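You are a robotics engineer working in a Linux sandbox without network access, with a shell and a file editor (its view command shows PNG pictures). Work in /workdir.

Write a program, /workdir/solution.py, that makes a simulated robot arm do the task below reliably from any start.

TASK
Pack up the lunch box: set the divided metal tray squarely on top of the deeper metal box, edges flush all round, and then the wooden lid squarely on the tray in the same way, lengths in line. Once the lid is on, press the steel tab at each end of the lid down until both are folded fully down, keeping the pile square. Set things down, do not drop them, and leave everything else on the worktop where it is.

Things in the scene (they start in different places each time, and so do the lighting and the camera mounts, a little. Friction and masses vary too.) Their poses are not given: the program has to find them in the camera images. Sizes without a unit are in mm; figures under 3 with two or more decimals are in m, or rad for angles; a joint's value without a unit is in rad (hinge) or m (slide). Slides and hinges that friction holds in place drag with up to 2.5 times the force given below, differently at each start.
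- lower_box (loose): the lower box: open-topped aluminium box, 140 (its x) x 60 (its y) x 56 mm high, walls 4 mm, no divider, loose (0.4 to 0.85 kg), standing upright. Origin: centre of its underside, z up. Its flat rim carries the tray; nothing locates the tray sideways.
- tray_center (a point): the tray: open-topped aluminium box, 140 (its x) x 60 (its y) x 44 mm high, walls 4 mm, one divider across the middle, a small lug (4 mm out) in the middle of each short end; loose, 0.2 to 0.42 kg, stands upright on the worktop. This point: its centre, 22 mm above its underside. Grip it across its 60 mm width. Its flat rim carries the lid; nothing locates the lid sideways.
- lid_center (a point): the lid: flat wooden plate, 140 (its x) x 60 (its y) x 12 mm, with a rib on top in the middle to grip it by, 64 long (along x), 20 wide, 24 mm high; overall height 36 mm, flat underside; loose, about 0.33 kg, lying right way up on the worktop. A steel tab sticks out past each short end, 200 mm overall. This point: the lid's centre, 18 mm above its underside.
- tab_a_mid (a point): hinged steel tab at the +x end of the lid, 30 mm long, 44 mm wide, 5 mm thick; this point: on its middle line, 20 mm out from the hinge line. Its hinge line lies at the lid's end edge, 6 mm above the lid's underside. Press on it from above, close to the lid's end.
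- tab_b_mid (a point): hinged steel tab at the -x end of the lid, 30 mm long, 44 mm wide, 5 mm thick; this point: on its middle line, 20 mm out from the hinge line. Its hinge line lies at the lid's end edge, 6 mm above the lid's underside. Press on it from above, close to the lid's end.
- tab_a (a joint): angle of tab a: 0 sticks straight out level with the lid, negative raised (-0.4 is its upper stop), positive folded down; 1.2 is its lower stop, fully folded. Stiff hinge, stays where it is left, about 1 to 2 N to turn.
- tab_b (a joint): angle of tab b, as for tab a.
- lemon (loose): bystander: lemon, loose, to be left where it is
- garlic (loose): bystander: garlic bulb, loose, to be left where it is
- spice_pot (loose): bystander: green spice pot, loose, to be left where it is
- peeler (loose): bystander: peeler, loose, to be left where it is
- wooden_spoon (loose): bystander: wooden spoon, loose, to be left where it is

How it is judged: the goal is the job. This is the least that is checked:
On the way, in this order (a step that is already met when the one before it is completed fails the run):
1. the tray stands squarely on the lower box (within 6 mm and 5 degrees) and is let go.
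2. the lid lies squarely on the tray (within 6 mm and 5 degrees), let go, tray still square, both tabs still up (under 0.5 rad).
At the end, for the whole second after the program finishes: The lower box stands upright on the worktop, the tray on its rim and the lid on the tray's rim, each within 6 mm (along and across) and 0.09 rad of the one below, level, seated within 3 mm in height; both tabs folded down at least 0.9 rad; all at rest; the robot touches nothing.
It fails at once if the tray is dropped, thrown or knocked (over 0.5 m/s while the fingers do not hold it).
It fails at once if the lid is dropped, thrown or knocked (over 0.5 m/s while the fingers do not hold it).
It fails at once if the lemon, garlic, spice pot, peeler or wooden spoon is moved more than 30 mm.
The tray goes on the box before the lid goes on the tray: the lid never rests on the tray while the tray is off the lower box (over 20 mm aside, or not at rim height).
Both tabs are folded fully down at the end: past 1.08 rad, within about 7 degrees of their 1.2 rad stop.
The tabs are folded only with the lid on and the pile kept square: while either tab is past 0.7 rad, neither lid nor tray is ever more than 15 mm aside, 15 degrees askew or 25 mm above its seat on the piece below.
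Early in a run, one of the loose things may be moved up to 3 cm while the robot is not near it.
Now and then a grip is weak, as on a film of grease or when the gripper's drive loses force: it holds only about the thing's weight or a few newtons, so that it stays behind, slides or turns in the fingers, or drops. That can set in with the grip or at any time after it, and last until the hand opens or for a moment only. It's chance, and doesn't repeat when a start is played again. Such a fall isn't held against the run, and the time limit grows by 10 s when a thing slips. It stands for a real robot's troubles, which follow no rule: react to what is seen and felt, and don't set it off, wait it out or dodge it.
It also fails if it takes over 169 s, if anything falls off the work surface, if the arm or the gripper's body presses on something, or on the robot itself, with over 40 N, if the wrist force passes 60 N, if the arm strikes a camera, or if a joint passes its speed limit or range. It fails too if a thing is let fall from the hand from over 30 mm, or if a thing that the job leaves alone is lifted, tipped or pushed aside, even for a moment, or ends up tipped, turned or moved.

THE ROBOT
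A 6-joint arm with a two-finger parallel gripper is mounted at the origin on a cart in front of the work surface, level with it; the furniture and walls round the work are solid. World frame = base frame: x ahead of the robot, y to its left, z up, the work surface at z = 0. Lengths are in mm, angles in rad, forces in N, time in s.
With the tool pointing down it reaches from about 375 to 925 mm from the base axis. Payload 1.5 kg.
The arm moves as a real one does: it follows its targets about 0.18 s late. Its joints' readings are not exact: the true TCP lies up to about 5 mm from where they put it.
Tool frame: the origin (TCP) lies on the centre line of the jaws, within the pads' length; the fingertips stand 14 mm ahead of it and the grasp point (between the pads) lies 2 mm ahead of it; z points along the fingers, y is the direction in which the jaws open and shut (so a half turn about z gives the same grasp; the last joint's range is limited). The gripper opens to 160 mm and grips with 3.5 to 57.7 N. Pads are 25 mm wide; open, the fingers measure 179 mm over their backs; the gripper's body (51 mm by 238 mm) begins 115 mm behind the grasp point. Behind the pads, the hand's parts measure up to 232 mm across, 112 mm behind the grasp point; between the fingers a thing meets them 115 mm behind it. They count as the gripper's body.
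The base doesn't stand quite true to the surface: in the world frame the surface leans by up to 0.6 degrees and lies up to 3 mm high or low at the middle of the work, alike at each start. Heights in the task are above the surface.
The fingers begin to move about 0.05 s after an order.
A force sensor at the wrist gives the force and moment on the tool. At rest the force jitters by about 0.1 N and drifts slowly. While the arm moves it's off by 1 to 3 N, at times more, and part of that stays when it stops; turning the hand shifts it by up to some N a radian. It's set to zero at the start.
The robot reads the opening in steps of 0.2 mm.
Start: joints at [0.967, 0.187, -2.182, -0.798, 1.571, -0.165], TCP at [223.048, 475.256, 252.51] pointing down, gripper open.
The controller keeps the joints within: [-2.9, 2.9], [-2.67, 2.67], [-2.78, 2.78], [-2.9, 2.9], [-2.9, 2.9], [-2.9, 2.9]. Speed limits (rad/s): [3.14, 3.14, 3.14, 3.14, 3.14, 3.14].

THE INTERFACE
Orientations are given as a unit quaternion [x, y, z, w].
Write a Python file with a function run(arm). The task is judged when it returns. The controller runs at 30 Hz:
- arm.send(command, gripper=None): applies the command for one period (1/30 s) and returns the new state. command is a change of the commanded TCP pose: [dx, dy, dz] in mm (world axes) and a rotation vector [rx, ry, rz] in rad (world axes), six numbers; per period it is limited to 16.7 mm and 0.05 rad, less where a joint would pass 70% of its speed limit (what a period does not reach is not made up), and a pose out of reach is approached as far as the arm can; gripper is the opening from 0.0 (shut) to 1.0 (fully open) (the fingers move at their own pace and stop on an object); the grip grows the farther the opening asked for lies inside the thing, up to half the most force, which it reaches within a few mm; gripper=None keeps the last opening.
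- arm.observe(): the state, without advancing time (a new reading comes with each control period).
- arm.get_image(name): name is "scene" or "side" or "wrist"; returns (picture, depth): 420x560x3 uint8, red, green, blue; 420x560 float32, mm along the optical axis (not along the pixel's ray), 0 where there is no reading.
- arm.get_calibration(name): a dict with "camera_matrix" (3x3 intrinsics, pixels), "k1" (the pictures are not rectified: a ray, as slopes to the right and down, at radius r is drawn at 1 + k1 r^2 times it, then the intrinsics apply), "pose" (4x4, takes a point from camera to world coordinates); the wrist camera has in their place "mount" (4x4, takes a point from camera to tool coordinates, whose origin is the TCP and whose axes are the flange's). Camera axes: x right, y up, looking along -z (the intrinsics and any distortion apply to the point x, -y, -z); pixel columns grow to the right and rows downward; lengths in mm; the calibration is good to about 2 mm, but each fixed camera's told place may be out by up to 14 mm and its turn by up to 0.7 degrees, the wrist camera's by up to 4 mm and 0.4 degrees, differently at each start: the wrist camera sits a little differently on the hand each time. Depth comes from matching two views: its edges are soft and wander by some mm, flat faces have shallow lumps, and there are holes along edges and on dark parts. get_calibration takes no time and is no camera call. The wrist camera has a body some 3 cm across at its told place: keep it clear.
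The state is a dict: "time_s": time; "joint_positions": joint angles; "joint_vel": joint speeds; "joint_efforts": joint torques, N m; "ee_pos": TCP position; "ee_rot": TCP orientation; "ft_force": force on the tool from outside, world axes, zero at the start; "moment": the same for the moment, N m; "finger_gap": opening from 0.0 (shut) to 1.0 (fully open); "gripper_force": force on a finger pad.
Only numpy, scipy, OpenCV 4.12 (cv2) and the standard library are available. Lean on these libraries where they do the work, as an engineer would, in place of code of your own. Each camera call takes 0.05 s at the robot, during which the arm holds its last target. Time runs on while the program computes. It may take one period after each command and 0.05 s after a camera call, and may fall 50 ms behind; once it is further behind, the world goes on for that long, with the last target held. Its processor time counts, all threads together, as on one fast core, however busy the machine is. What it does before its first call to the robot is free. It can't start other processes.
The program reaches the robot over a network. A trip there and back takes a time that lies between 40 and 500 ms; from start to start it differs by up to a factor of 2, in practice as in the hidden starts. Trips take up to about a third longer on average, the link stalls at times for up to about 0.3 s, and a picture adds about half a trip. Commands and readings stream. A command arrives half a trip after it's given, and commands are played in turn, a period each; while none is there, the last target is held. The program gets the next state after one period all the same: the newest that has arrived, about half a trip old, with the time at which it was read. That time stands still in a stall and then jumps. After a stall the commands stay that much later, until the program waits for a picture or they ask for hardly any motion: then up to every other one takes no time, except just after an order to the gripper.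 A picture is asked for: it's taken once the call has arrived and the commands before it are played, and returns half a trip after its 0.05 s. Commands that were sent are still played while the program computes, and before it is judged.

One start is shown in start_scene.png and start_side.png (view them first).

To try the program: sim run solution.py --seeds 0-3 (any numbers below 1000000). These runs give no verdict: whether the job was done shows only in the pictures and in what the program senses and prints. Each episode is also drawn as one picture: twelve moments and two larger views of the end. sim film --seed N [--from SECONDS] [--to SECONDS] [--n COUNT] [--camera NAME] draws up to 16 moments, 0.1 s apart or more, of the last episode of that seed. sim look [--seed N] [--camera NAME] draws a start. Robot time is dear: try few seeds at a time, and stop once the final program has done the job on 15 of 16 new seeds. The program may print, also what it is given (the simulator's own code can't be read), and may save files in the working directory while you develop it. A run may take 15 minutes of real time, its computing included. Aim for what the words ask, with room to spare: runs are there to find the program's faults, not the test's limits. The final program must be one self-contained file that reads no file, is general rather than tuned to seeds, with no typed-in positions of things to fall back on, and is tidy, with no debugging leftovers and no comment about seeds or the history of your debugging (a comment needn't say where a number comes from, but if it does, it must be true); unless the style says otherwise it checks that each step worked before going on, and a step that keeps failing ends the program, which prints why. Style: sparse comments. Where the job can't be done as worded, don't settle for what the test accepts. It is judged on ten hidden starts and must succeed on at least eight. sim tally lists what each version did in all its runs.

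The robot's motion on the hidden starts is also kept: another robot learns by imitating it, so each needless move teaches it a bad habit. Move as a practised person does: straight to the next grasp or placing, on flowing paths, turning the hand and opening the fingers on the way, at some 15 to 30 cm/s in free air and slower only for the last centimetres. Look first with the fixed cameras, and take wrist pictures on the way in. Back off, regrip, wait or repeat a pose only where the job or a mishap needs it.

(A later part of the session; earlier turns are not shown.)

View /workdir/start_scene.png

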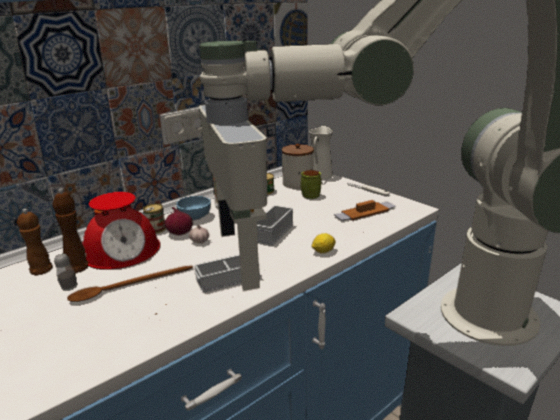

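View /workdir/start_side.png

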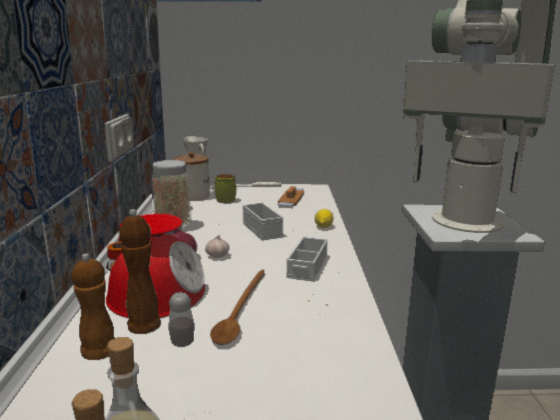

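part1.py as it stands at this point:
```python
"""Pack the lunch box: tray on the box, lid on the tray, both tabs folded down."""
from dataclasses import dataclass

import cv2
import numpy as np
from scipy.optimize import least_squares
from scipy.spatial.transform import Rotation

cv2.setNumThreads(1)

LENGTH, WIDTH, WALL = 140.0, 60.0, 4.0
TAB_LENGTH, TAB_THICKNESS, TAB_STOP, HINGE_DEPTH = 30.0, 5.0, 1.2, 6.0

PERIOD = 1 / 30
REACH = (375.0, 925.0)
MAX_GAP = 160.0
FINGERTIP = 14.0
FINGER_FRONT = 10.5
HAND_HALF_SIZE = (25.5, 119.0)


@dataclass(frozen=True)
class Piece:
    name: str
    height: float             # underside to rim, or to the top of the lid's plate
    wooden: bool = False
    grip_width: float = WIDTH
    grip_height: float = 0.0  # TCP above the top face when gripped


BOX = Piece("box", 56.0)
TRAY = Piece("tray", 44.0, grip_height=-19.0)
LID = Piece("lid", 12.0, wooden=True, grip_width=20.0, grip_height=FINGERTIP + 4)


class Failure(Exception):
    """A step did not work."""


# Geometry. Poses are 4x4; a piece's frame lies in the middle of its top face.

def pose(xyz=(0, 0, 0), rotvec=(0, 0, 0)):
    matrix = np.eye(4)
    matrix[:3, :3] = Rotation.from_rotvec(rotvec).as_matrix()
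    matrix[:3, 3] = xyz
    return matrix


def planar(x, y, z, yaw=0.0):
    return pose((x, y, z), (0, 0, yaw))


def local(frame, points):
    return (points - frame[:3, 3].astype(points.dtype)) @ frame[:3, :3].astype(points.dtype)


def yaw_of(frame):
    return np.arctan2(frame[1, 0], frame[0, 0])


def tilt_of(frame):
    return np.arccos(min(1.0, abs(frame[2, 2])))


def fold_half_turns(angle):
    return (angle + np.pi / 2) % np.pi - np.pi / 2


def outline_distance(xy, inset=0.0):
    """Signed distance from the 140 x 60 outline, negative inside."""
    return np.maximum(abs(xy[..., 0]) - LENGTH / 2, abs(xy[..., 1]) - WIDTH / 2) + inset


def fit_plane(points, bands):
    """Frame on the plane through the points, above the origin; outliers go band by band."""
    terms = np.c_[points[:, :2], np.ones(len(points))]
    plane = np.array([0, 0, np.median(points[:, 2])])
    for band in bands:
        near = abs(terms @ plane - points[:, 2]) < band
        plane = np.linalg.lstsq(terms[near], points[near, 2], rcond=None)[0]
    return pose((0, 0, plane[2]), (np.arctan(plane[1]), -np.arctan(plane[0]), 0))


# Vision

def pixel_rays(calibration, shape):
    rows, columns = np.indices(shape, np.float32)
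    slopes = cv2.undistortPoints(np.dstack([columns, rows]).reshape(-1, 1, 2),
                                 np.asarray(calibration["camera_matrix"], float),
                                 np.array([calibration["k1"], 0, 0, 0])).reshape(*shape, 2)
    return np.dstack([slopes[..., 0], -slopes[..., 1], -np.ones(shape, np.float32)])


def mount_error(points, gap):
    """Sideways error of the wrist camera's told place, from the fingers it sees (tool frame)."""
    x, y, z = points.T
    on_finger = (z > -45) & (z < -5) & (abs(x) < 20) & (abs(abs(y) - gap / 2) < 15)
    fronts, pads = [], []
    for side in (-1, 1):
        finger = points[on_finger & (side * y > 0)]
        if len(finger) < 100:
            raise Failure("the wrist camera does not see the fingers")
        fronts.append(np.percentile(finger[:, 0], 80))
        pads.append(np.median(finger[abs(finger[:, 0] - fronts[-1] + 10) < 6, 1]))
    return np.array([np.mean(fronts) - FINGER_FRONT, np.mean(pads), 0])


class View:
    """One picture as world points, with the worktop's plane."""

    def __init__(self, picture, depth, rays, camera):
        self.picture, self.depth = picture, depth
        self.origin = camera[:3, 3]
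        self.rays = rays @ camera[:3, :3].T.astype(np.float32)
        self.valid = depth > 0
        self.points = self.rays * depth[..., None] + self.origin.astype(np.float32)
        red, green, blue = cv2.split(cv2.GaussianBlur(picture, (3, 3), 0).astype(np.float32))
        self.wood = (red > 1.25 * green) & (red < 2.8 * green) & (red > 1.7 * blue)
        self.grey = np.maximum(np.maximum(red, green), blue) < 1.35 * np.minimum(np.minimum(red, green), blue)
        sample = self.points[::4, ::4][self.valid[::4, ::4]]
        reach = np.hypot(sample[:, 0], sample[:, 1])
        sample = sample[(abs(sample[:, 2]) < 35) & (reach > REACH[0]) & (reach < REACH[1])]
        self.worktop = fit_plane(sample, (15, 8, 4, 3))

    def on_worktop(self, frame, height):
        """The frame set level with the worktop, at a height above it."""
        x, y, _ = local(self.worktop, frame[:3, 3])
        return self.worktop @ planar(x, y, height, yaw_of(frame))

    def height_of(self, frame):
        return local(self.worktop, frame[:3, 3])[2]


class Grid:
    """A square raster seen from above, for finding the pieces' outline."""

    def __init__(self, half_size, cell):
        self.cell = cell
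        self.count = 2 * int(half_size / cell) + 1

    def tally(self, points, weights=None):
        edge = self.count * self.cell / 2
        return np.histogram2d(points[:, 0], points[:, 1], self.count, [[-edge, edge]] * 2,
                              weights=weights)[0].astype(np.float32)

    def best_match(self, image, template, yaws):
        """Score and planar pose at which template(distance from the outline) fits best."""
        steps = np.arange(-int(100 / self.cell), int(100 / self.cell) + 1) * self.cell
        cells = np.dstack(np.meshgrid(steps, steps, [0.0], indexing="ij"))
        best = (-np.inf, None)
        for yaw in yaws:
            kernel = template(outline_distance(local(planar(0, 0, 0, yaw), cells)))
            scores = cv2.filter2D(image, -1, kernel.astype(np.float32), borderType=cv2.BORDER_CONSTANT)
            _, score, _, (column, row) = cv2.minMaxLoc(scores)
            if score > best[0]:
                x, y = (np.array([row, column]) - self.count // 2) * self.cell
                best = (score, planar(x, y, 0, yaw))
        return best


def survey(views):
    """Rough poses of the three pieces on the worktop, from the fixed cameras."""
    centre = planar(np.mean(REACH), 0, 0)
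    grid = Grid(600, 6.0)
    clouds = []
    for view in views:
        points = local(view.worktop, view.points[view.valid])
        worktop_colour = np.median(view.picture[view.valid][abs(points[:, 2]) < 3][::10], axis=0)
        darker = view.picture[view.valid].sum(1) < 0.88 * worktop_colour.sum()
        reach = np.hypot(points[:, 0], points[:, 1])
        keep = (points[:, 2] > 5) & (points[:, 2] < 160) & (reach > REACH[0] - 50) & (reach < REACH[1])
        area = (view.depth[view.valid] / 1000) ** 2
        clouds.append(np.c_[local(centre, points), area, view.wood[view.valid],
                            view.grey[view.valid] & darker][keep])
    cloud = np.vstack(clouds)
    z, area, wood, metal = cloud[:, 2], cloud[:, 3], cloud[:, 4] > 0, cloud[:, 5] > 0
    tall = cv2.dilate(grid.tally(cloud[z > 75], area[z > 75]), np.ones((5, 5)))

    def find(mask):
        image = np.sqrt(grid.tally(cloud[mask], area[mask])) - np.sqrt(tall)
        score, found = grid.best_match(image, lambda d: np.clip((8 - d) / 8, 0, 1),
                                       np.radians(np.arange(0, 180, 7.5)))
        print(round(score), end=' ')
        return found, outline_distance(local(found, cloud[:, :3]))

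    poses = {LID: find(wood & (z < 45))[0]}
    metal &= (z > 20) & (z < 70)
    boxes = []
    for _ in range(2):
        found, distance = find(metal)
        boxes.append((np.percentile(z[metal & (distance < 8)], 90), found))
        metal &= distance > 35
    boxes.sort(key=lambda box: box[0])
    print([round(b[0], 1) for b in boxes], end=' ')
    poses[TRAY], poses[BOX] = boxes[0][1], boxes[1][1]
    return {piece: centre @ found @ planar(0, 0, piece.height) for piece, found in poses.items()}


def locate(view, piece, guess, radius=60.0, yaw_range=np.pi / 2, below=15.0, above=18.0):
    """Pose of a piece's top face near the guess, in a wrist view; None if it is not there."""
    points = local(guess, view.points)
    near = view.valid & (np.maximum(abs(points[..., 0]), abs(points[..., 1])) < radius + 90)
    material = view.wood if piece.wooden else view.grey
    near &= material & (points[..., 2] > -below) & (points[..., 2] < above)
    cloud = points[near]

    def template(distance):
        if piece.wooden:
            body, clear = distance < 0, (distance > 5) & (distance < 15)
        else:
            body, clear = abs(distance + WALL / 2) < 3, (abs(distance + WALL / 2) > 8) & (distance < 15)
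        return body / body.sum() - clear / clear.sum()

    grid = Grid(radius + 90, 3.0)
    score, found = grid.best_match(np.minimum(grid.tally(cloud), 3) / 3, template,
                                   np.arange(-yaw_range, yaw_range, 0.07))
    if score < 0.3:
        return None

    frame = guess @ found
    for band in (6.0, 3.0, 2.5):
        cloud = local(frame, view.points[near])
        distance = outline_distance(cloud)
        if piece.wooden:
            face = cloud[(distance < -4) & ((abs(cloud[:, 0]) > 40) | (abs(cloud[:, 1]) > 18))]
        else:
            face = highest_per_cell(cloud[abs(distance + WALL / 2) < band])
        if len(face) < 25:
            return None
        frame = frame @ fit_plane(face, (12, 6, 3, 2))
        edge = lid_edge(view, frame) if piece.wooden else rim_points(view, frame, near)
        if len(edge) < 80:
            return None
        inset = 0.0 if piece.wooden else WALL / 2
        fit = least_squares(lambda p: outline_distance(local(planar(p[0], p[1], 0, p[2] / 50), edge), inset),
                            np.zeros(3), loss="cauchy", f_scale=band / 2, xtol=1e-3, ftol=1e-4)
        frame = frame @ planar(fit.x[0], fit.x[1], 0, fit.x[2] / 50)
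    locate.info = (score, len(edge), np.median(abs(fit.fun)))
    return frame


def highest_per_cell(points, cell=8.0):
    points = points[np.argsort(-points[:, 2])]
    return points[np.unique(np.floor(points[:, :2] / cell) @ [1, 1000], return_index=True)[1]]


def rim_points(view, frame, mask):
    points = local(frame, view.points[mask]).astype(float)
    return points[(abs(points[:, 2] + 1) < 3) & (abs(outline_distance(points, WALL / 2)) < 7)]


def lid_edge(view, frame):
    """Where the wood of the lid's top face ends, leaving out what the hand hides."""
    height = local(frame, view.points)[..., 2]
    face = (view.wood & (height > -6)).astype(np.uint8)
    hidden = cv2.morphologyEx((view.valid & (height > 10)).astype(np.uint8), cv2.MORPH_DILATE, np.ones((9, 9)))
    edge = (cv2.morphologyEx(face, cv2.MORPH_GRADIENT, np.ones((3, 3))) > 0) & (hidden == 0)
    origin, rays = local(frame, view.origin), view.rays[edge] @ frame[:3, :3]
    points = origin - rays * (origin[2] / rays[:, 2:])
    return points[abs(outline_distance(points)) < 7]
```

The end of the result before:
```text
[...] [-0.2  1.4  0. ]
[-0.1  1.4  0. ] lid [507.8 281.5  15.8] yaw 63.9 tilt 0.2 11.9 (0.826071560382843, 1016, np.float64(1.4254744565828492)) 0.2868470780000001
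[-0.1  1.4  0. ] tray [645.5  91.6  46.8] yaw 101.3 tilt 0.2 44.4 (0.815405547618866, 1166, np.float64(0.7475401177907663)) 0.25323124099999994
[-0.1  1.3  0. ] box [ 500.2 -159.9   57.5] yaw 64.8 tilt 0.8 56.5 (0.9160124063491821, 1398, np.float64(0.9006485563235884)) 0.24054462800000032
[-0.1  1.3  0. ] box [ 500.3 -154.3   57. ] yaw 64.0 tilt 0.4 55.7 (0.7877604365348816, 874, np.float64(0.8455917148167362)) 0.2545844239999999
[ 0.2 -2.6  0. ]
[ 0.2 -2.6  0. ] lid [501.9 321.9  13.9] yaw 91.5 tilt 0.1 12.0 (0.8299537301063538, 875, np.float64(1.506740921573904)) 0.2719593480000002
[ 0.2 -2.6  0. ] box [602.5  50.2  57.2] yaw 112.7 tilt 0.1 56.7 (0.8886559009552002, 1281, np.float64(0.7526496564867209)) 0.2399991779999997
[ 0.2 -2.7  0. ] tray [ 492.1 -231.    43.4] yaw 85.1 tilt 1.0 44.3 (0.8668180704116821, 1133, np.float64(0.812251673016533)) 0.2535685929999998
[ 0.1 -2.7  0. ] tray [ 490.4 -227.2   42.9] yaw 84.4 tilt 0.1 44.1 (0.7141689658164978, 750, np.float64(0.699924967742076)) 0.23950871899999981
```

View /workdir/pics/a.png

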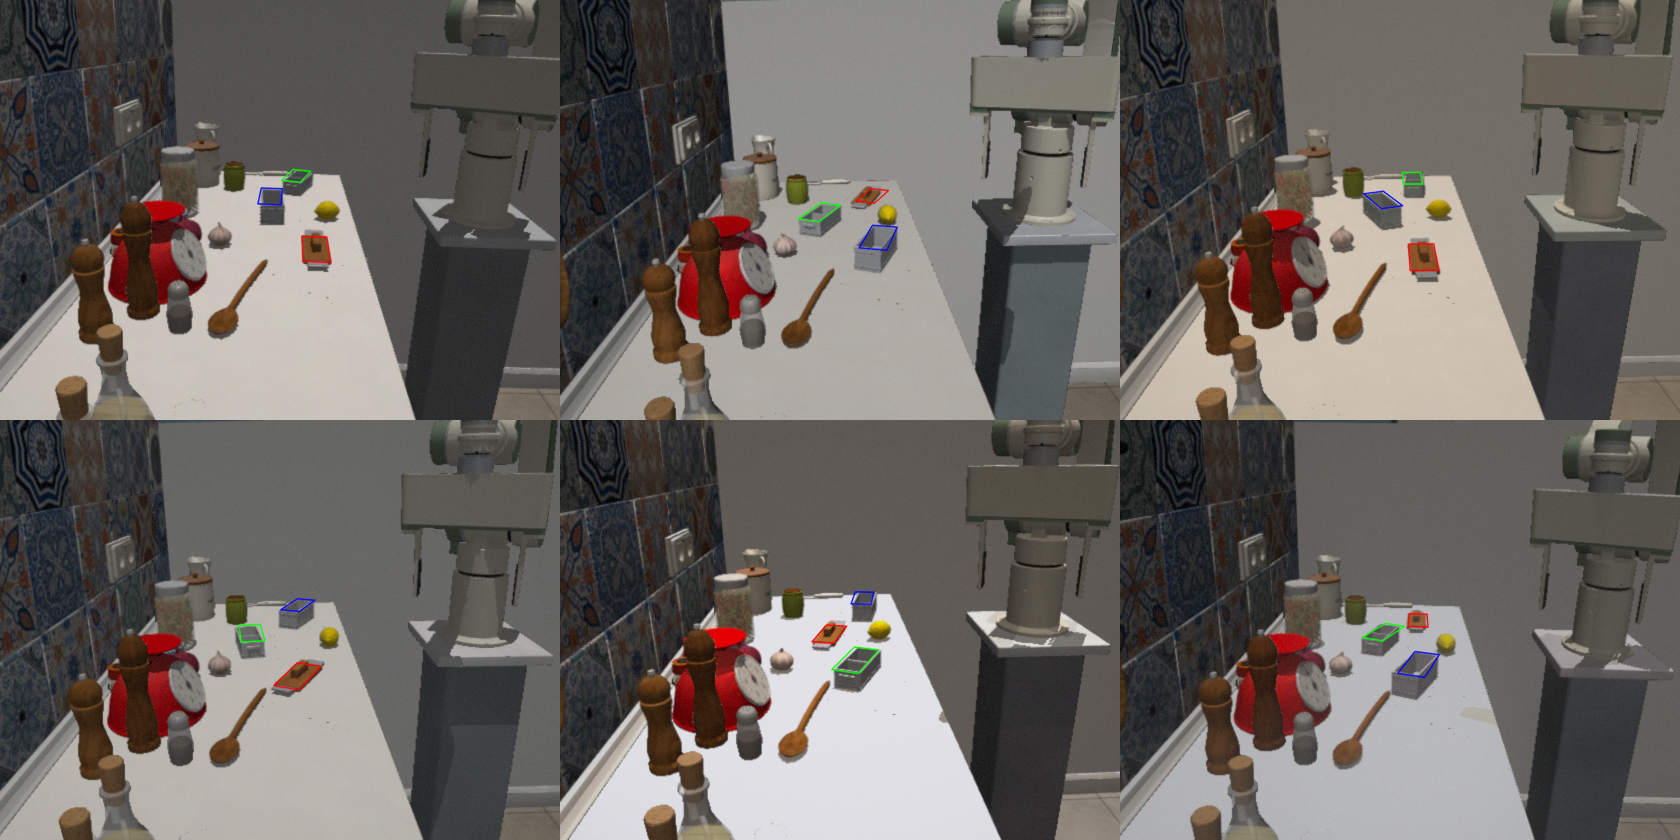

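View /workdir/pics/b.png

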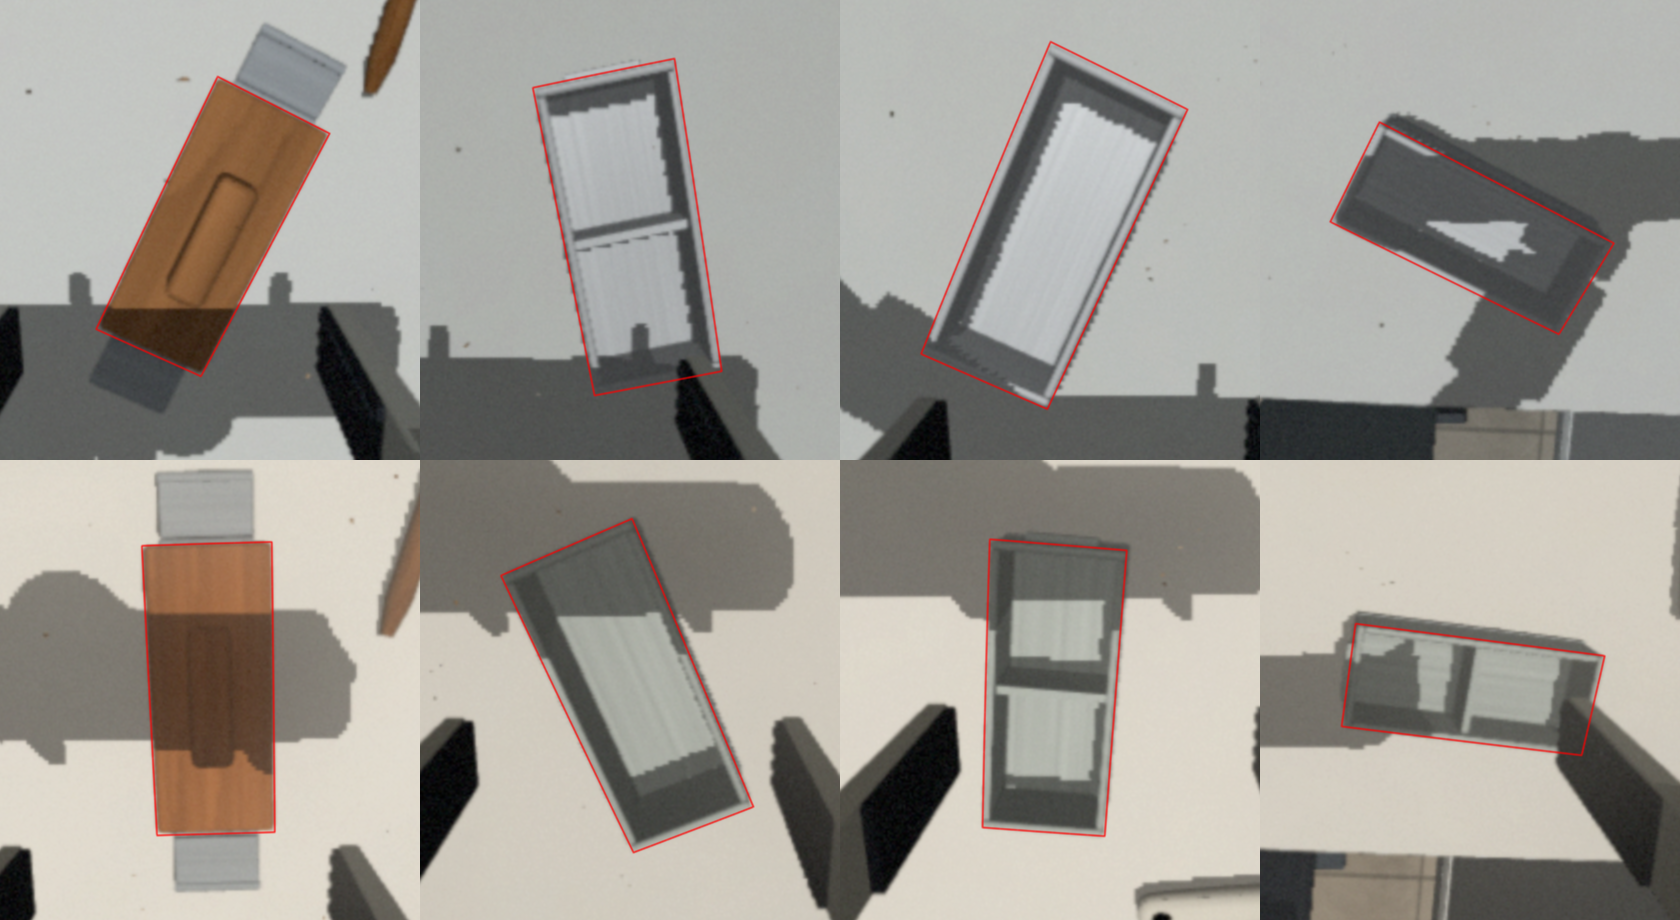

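```bash
cd /workdir; python3 - <<'E'
s=open('part1.py').read()
s=s.replace("        print(round(score), end=' ')\n","").replace("    print([round(b[0], 1) for b in boxes], end=' ')\n","").replace("    locate.info = (score, len(edge), np.median(abs(fit.fun)))\n","")
s=s.replace("FINGER_FRONT = 10.5","FINGER_FRONT = 12.5\nPAD_ROOT = -56.0")
a=s.index('def mount_error');b=s.index('class View')
s=s[:a]+'''def mount_error(points, gap):
    """Error of the wrist camera's told place, from the fingers it sees (all in the tool frame)."""
    x, y, z = points.T
    on_finger = (z > PAD_ROOT - 10) & (z < -5) & (abs(x) < 20) & (abs(abs(y) - gap / 2) < 15)
    errors = []
    for side in (-1, 1):
        x, y, z = points[on_finger & (side * points[:, 1] > 0)].T
        if len(x) < 300:
            raise Failure("the wrist camera does not see the fingers")
        front = np.percentile(x, 80)
        inner = abs(x - front + 10) < 7
        pad = np.median(y[inner & (z > PAD_ROOT + 10)])
        ledge = np.median(z[inner & (abs(side * (y - pad) - 1.5) < 0.6) & (z < PAD_ROOT + 10)])
        errors.append((front - FINGER_FRONT, pad, ledge - PAD_ROOT))
    return np.mean(errors, axis=0)


'''+s[b:]
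open('part1.py','w').write(s)
E
cat > part2.py <<'E'


# Motion

@dataclass
class Leg:
    """A stroke to a tool pose. The next one starts `overlap` seconds before it ends."""
    goal: np.ndarray
    speed: float = 290.0
    overlap: float = 0.0
    gap: float = None


class Hand:
    def __init__(self, arm):
        self.arm = arm
        self.state = arm.observe()
        self.target = self.measured()
        self.asked_gap = self.gap
        calibration = arm.get_calibration("wrist")
        self.mount = np.asarray(calibration["mount"], float)
        self.rays = pixel_rays(calibration, IMAGE_SHAPE)
        self.calibrated = False

    @property
    def gap(self):
        return self.state["finger_gap"] * MAX_GAP

    @property
    def lift(self):
        return self.state["ft_force"][2]

    def measured(self):
        return pose(self.state["ee_pos"], Rotation.from_quat(self.state["ee_rot"]).as_rotvec())

    def step(self, target=None):
        target = self.target if target is None else target
        command = np.r_[target[:3, 3] - self.target[:3, 3], turn_between(self.target, target)]
        self.state = self.arm.send(command, float(np.clip(self.asked_gap / MAX_GAP, 0, 1)))
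        self.target = target

    def hold(self, seconds, until=None):
        for _ in range(round(seconds / PERIOD)):
            self.step()
            if until and until():
                return True
        return False

    def move(self, *legs, stop=None):
        """Play overlapping strokes; brakes and returns False if stop() comes true."""
        origin = previous = self.target
        strokes, start, gap = [], 0.0, self.asked_gap
        for leg in legs:
            shift, turn = leg.goal[:3, 3] - previous[:3, 3], turn_between(previous, leg.goal)
            distance, angle = np.linalg.norm(shift), np.linalg.norm(turn)
            duration = max(np.pi / 2 * distance / leg.speed, np.pi * np.sqrt(distance / 2 / ACCELERATION),
                           np.pi / 2 * angle / TURN_SPEED, 0.2)
            widening = 0.0 if leg.gap is None else leg.gap - gap
            strokes.append((start, duration, shift, turn, widening))
            start += duration - min(leg.overlap, 0.6 * duration)
            previous, gap = leg.goal, gap + widening

        end = max(start + duration for start, duration, *_ in strokes)
        clock, pace, first_gap, stopped = 0.0, 1.0, self.asked_gap, False
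        while clock < end and pace > 0:
            clock += pace * PERIOD
            target, self.asked_gap = origin.copy(), first_gap
            for start, duration, shift, turn, widening in strokes:
                share = (1 - np.cos(np.pi * np.clip((clock - start) / duration, 0, 1))) / 2
                target[:3, 3] += share * shift
                target[:3, :3] = Rotation.from_rotvec(share * turn).as_matrix() @ target[:3, :3]
                self.asked_gap += share * widening
            self.step(target)
            stopped = stopped or bool(stop and stop())
            if stopped:
                pace -= 0.125
        return not stopped

    def creep(self, distance, speed, until):
        """Sink slowly; True as soon as until() holds."""
        for _ in range(round(distance / speed / PERIOD)):
            if until():
                return True
            self.step(raised(self.target, -speed * PERIOD))
        return self.hold(0.8, until)

    def look(self):
        self.hold(SETTLE_TIME)
        picture, depth = self.arm.get_image("wrist")
        self.state = self.arm.observe()
        self.target = self.measured()
        if not self.calibrated:
            seen = (self.rays * depth[..., None])[depth > 0] @ self.mount[:3, :3].T + self.mount[:3, 3]
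            self.mount = pose(-mount_error(seen, self.gap)) @ self.mount
            self.calibrated = True
        return View(picture, depth, self.rays, self.target @ self.mount)

    def aim(self, frame, height, turn=0.0):
        """Tool pose pointing down over a frame, by the half turn that suits the wrist."""
        now, bearing = yaw_of(self.target), np.arctan2(frame[1, 3], frame[0, 3])
        now = bearing + (now - bearing + np.pi) % (2 * np.pi) - np.pi
        nearest = now + fold_half_turns(yaw_of(frame) + turn - now)
        choices = [yaw for yaw in nearest + np.pi * np.array([-1, 0, 1]) if abs(yaw - bearing) < 2.6]
        yaw = min(choices, key=lambda yaw: abs(yaw - now) + 0.3 * abs(yaw - bearing))
        return frame @ planar(0, 0, height, yaw - yaw_of(frame)) @ pose(rotvec=(np.pi, 0, 0))


def turn_between(first, second):
    return Rotation.from_matrix(second[:3, :3] @ first[:3, :3].T).as_rotvec()


def raised(frame, height):
    return planar(0, 0, height) @ frame


def at_height(frame, z):
    return raised(frame, z - frame[2, 3])


def misfit(upper, lower):
    """Largest sideways offset and the angle between two stacked pieces."""
    relative = np.linalg.inv(lower) @ upper
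    return abs(relative[:2, 3]).max(), abs(fold_half_turns(yaw_of(relative)))


# The job

class Job:
    def __init__(self, arm):
        self.arm = arm
        self.hand = Hand(arm)
        self.poses = {}

    def survey(self):
        views = []
        for name in ("scene", "side"):
            calibration = self.arm.get_calibration(name)
            views.append(View(*self.arm.get_image(name), pixel_rays(calibration, IMAGE_SHAPE),
                              np.asarray(calibration["pose"], float)))
        self.poses = survey(views)

    def see(self, view, piece, height, **search):
        found = locate(view, piece, view.on_worktop(self.poses[piece], height), **search)
        trace("see", piece.name, found, view)
        if found is None or abs(view.height_of(found) - height) > 4:
            raise Failure(f"the {piece.name} is not where it should be")
        self.poses[piece] = view.on_worktop(found, height)
        return self.poses[piece]

    def stack(self, piece, base, base_height):
        hand = self.hand
        opening = piece.grip_width + 32
        hand.move(Leg(at_height(hand.aim(self.poses[piece], 0), 125 if piece is TRAY else 150), gap=opening + 8))
        found = self.see(hand.look(), piece, piece.height, yaw_range=0.6)
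        grip = hand.aim(found, piece.grip_height)
        hand.move(Leg(at_height(grip, found[2, 3] + 55), overlap=0.3, gap=opening), Leg(grip, speed=170))
        hand.hold(0.1)
        hand.asked_gap = piece.grip_width - 15
        hand.hold(1.5, lambda: hand.state["gripper_force"] > 15)
        trace("gripped", hand.gap, hand.state["gripper_force"])
        in_hand = np.linalg.inv(grip) @ found

        over = hand.aim(self.poses[base], piece.height + piece.grip_height + 22)
        away = local(over, hand.target[:3, 3])
        viewpoint = over @ planar(np.clip(away[0], -25, 15), np.copysign(95, away[1]), 0)
        hand.move(Leg(at_height(grip, viewpoint[2, 3]), overlap=0.3), Leg(viewpoint))
        view = hand.look()
        seat = self.see(view, base, base_height, yaw_range=0.6)
        held = locate(view, piece, hand.target @ in_hand, radius=20, yaw_range=0.1)
        trace("held", piece.name, held, view)
        trace("inhand", in_hand[:3, 3], (np.linalg.inv(hand.target) @ held)[:3, 3])
        in_hand[:3, 3] = local(hand.target, held[:3, 3])
        in_hand = in_hand @ planar(0, 0, 0, yaw_of(np.linalg.inv(hand.target @ in_hand) @ held))
        goal = seat @ planar(0, 0, piece.height)
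        if goal[:3, 0] @ held[:3, 0] < 0:
            goal = goal @ planar(0, 0, 0, np.pi)
        tool = goal @ np.linalg.inv(in_hand)
        weight = hand.lift
        trace("place", tool[:3, 3], weight)
        hand.move(Leg(raised(tool, 18), overlap=0.15), Leg(raised(tool, 2.5), speed=50))
        hand.creep(6, 3, lambda: hand.lift > weight + 6)
        hand.hold(0.7)
        trace("touched", hand.target[:3, 3] - tool[:3, 3], hand.lift)
        hand.asked_gap = opening
        hand.hold(0.25)
        up = at_height(hand.target, goal[2, 3] + 65)
        self.poses[piece] = goal
        if piece is LID:
            hand.move(Leg(up, overlap=0.25), Leg(hand.aim(goal, 65, np.pi / 2), gap=MAX_GAP))
        else:
            hand.move(Leg(up))
        found = self.see(hand.look(), piece, base_height + piece.height, yaw_range=0.3)
        trace("misfit", (np.linalg.inv(seat) @ found)[:3, 3], np.degrees(misfit(found, seat)[1]))

    def fold_tabs(self):
        hand = self.hand
        touch = hand.aim(self.poses[LID], FINGERTIP - HINGE_DEPTH, np.pi / 2)
        rest = hand.lift
        trace("press", touch[:3, 3], rest)
        hand.move(Leg(raised(touch, 8), overlap=0.2), Leg(raised(touch, -8), speed=35))
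        hand.creep(15, 4, lambda: hand.lift > rest + 28)
        trace("pressed", hand.target[:3, 3] - touch[:3, 3], hand.lift - rest)
        hand.move(Leg(raised(touch, 60)))


def run(arm):
    job = Job(arm)
    try:
        job.survey()
        job.stack(TRAY, BOX, BOX.height)
        job.stack(LID, TRAY, BOX.height + TRAY.height)
        job.fold_tabs()
    except Failure as failure:
        print("Stopped:", failure)
    return job
E
sed -i 's/^HAND_HALF_SIZE.*/IMAGE_SHAPE = (420, 560)\nACCELERATION = 1100.0\nTURN_SPEED = 1.35\nSETTLE_TIME = 0.25/' part1.py
cat > devtail.py <<'E'

import pickle, os, traceback
np.set_printoptions(precision=1, suppress=True, linewidth=200)
REC = {'steps': [], 'pics': [], 'ev': []}
def trace(*a):
    t = ARM.observe()['time_s']
    a = list(a)
    if a and isinstance(a[-1], View):
        v = a.pop(); f = a.pop()
        REC['ev'].append((len(REC['pics']) - 1, a[1], f, v.camera))
        a.append('None' if f is None else f"{f[:3,3]} yaw {np.degrees(yaw_of(f))%180:.1f} tilt {np.degrees(tilt_of(f)):.1f} h {v.height_of(f):.1f}")
    print(f"{t:5.1f} #{len(REC['steps'])}", *[round(float(x), 2) if isinstance(x, float) else x for x in a])
_vi = View.__init__
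def _init(self, p, d, r, c): _vi(self, p, d, r, c); self.camera = c
View.__init__ = _init
_me = mount_error
def mount_error(*a):
    e = _me(*a); trace('mount', e); return e
class Spy:
    def __init__(s, arm): s.a = arm
    def observe(s): return s.a.observe()
    def get_calibration(s, n): return s.a.get_calibration(n)
    def get_image(s, n):
        r = s.a.get_image(n); REC['pics'].append((n, r, s.a.get_calibration(n), s.a.observe(), len(REC['steps']))); return r
    def send(s, c, g=None):
        r = s.a.send(c, g); REC['steps'].append((np.array(c), g, r)); return r
_run = run
_ji = Job.__init__
def _jinit(self, arm):
    global JOB
    JOB = self; _ji(self, arm)
Job.__init__ = _jinit
INSPECT = True
def run(arm):
    global ARM
    ARM = arm
    try:
        _run(Spy(arm))
        trace('end')
        if INSPECT:
            h = JOB.hand; L = JOB.poses[LID]
            if L[2, 3] > 90:
                T = h.aim(L, 70, np.pi / 2)
                T = T @ planar(70, 0, 0) @ pose(rotvec=(0, -0.5, 0))
                h.move(Leg(at_height(T, 150))); v = h.look(); REC['inspect'] = (len(REC['pics']) - 1, v.camera, L, JOB.poses[BOX])
    except Exception:
        traceback.print_exc(); print(traceback.format_exc())
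    key = int(abs(arm.get_calibration("side")["pose"][0][3]) * 100)
    print('key', key)
    pickle.dump(REC, open(f'/workdir/data/r_{key}.pkl', 'wb'))
E
cat part1.py part2.py devtail.py > dev.py; sim run dev.py --seeds 0-1
```

```text
seed 0: ran (42.75 s, 0.42 s of it while the program computed)
  peaks (forces smoothed over 0.04 s; joint_speed as a share of its limit): {'wrist_N': 19.53, 'joint_speed': 0.66}
  printed:
      6.1 #102 mount [-2.1  1.3 -0.5]
      6.1 #102 see tray [636.5  82.1  46.7] yaw 101.4 tilt 0.3 h 44.4
      8.0 #156 gripped 59.81 29.01
     10.9 #215 see box [ 503.2 -155.9   58.3] yaw 64.8 tilt 0.4 h 56.6
     10.9 #215 held tray [ 593.9 -170.7  121.5] yaw 67.5 tilt 0.4 h 120.5
     10.9 #215 inhand [ -0.   0. -19.] [  1.4  -0.3 -18.6]
     10.9 #215 place [ 503.1 -157.4   83.1] -3.47
     14.6 #327 touched [ 0.   0.  -3.5] 4.65
     16.7 #362 see tray [ 502.2 -156.7  101.6] yaw 64.8 tilt 0.6 h 100.2
     16.7 #362 misfit [-1.2  0.9 43.6] 0.02
     20.4 #445 see lid [508.7 284.8  15.7] yaw 64.0 tilt 0.2 h 12.0
     22.1 #495 gripped 19.8 28.85
     25.8 #581 see tray [ 501.1 -157.   100.5] yaw 64.8 tilt 0.7 h 100.2
     25.8 #581 held lid [ 421.2 -102.9  134.9] yaw 63.8 tilt 1.0 h 133.7
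     25.8 #581 inhand [ 0.  0. 18.] [-1.8 -1.  19.7]
     25.8 #581 place [ 503.  -155.8  132.1] -3.02
     29.7 #693 touched [ 0.   0.  -3.5] 16.18
     33.2 #772 see lid [ 506.9 -161.   112.3] yaw 65.6 tilt 0.4 h 111.6
     33.2 #772 misfit [-1.1 -6.9 12.4] 0.78
     33.2 #772 press [ 506.9 -161.   120.7] 0.27
     38.8 #938 pressed [  0.    0.  -22.9] 6.52
     39.4 #957 end
    key 54287
seed 1: ran (40.68 s, 0.48 s of it while the program computed)
  peaks (forces smoothed over 0.04 s; joint_speed as a share of its limit): {'wrist_N': 17.97, 'joint_speed': 0.66}
  printed:
      6.7 #129 mount [-1.7 -2.7  0.3]
      6.7 #129 see tray [ 501.6 -210.3   43.9] yaw 84.9 tilt 0.2 h 44.5
      8.6 #185 gripped 59.81 28.85
     11.1 #236 see box [600.6  52.9  56.7] yaw 112.7 tilt 0.2 h 56.9
     11.2 #236 held tray [517.   -4.9 122.4] yaw 112.5 tilt 0.3 h 122.3
     11.2 #236 inhand [ -0.   0. -19.] [  1.5  -0.1 -19.4]
     11.2 #236 place [601.3  51.5  80.4] -2.4
     14.2 #324 touched [ 0.   0.  -1.1] 15.67
     16.2 #359 see tray [604.   53.  101.7] yaw 112.7 tilt 0.5 h 100.7
     16.2 #359 misfit [-1.2 -3.  45.2] 0.01
     18.9 #416 see lid [501.4 324.1  14.4] yaw 92.2 tilt 0.1 h 12.0
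     20.7 #468 gripped 19.8 28.7
     23.8 #536 see tray [606.6  53.  102.5] yaw 113.1 tilt 0.4 h 100.7
     23.8 #536 held lid [683.6 103.6 133.7] yaw 114.3 tilt 0.2 h 132.0
     23.8 #536 inhand [ 0.  0. 18.] [-0.5 -1.8 18.8]
     23.8 #536 place [608.1  54.1 132.6] -3.12
     27.9 #656 touched [ 0.   0.  -3.5] 10.46
     31.2 #733 see lid [612.   54.3 112.6] yaw 111.3 tilt 0.2 h 112.1
     31.2 #733 misfit [-0.9 -5.4 10.7] 1.86
     31.2 #733 press [612.   54.3 120.5] 0.21
     36.8 #899 pressed [  0.    0.  -22.9] 16.79
     37.4 #918 end
    key 56075
seed 0 drawn, picture: /workdir/pics/film_10_0.png
seed 1 drawn, picture: /workdir/pics/film_10_1.png
2 run
```

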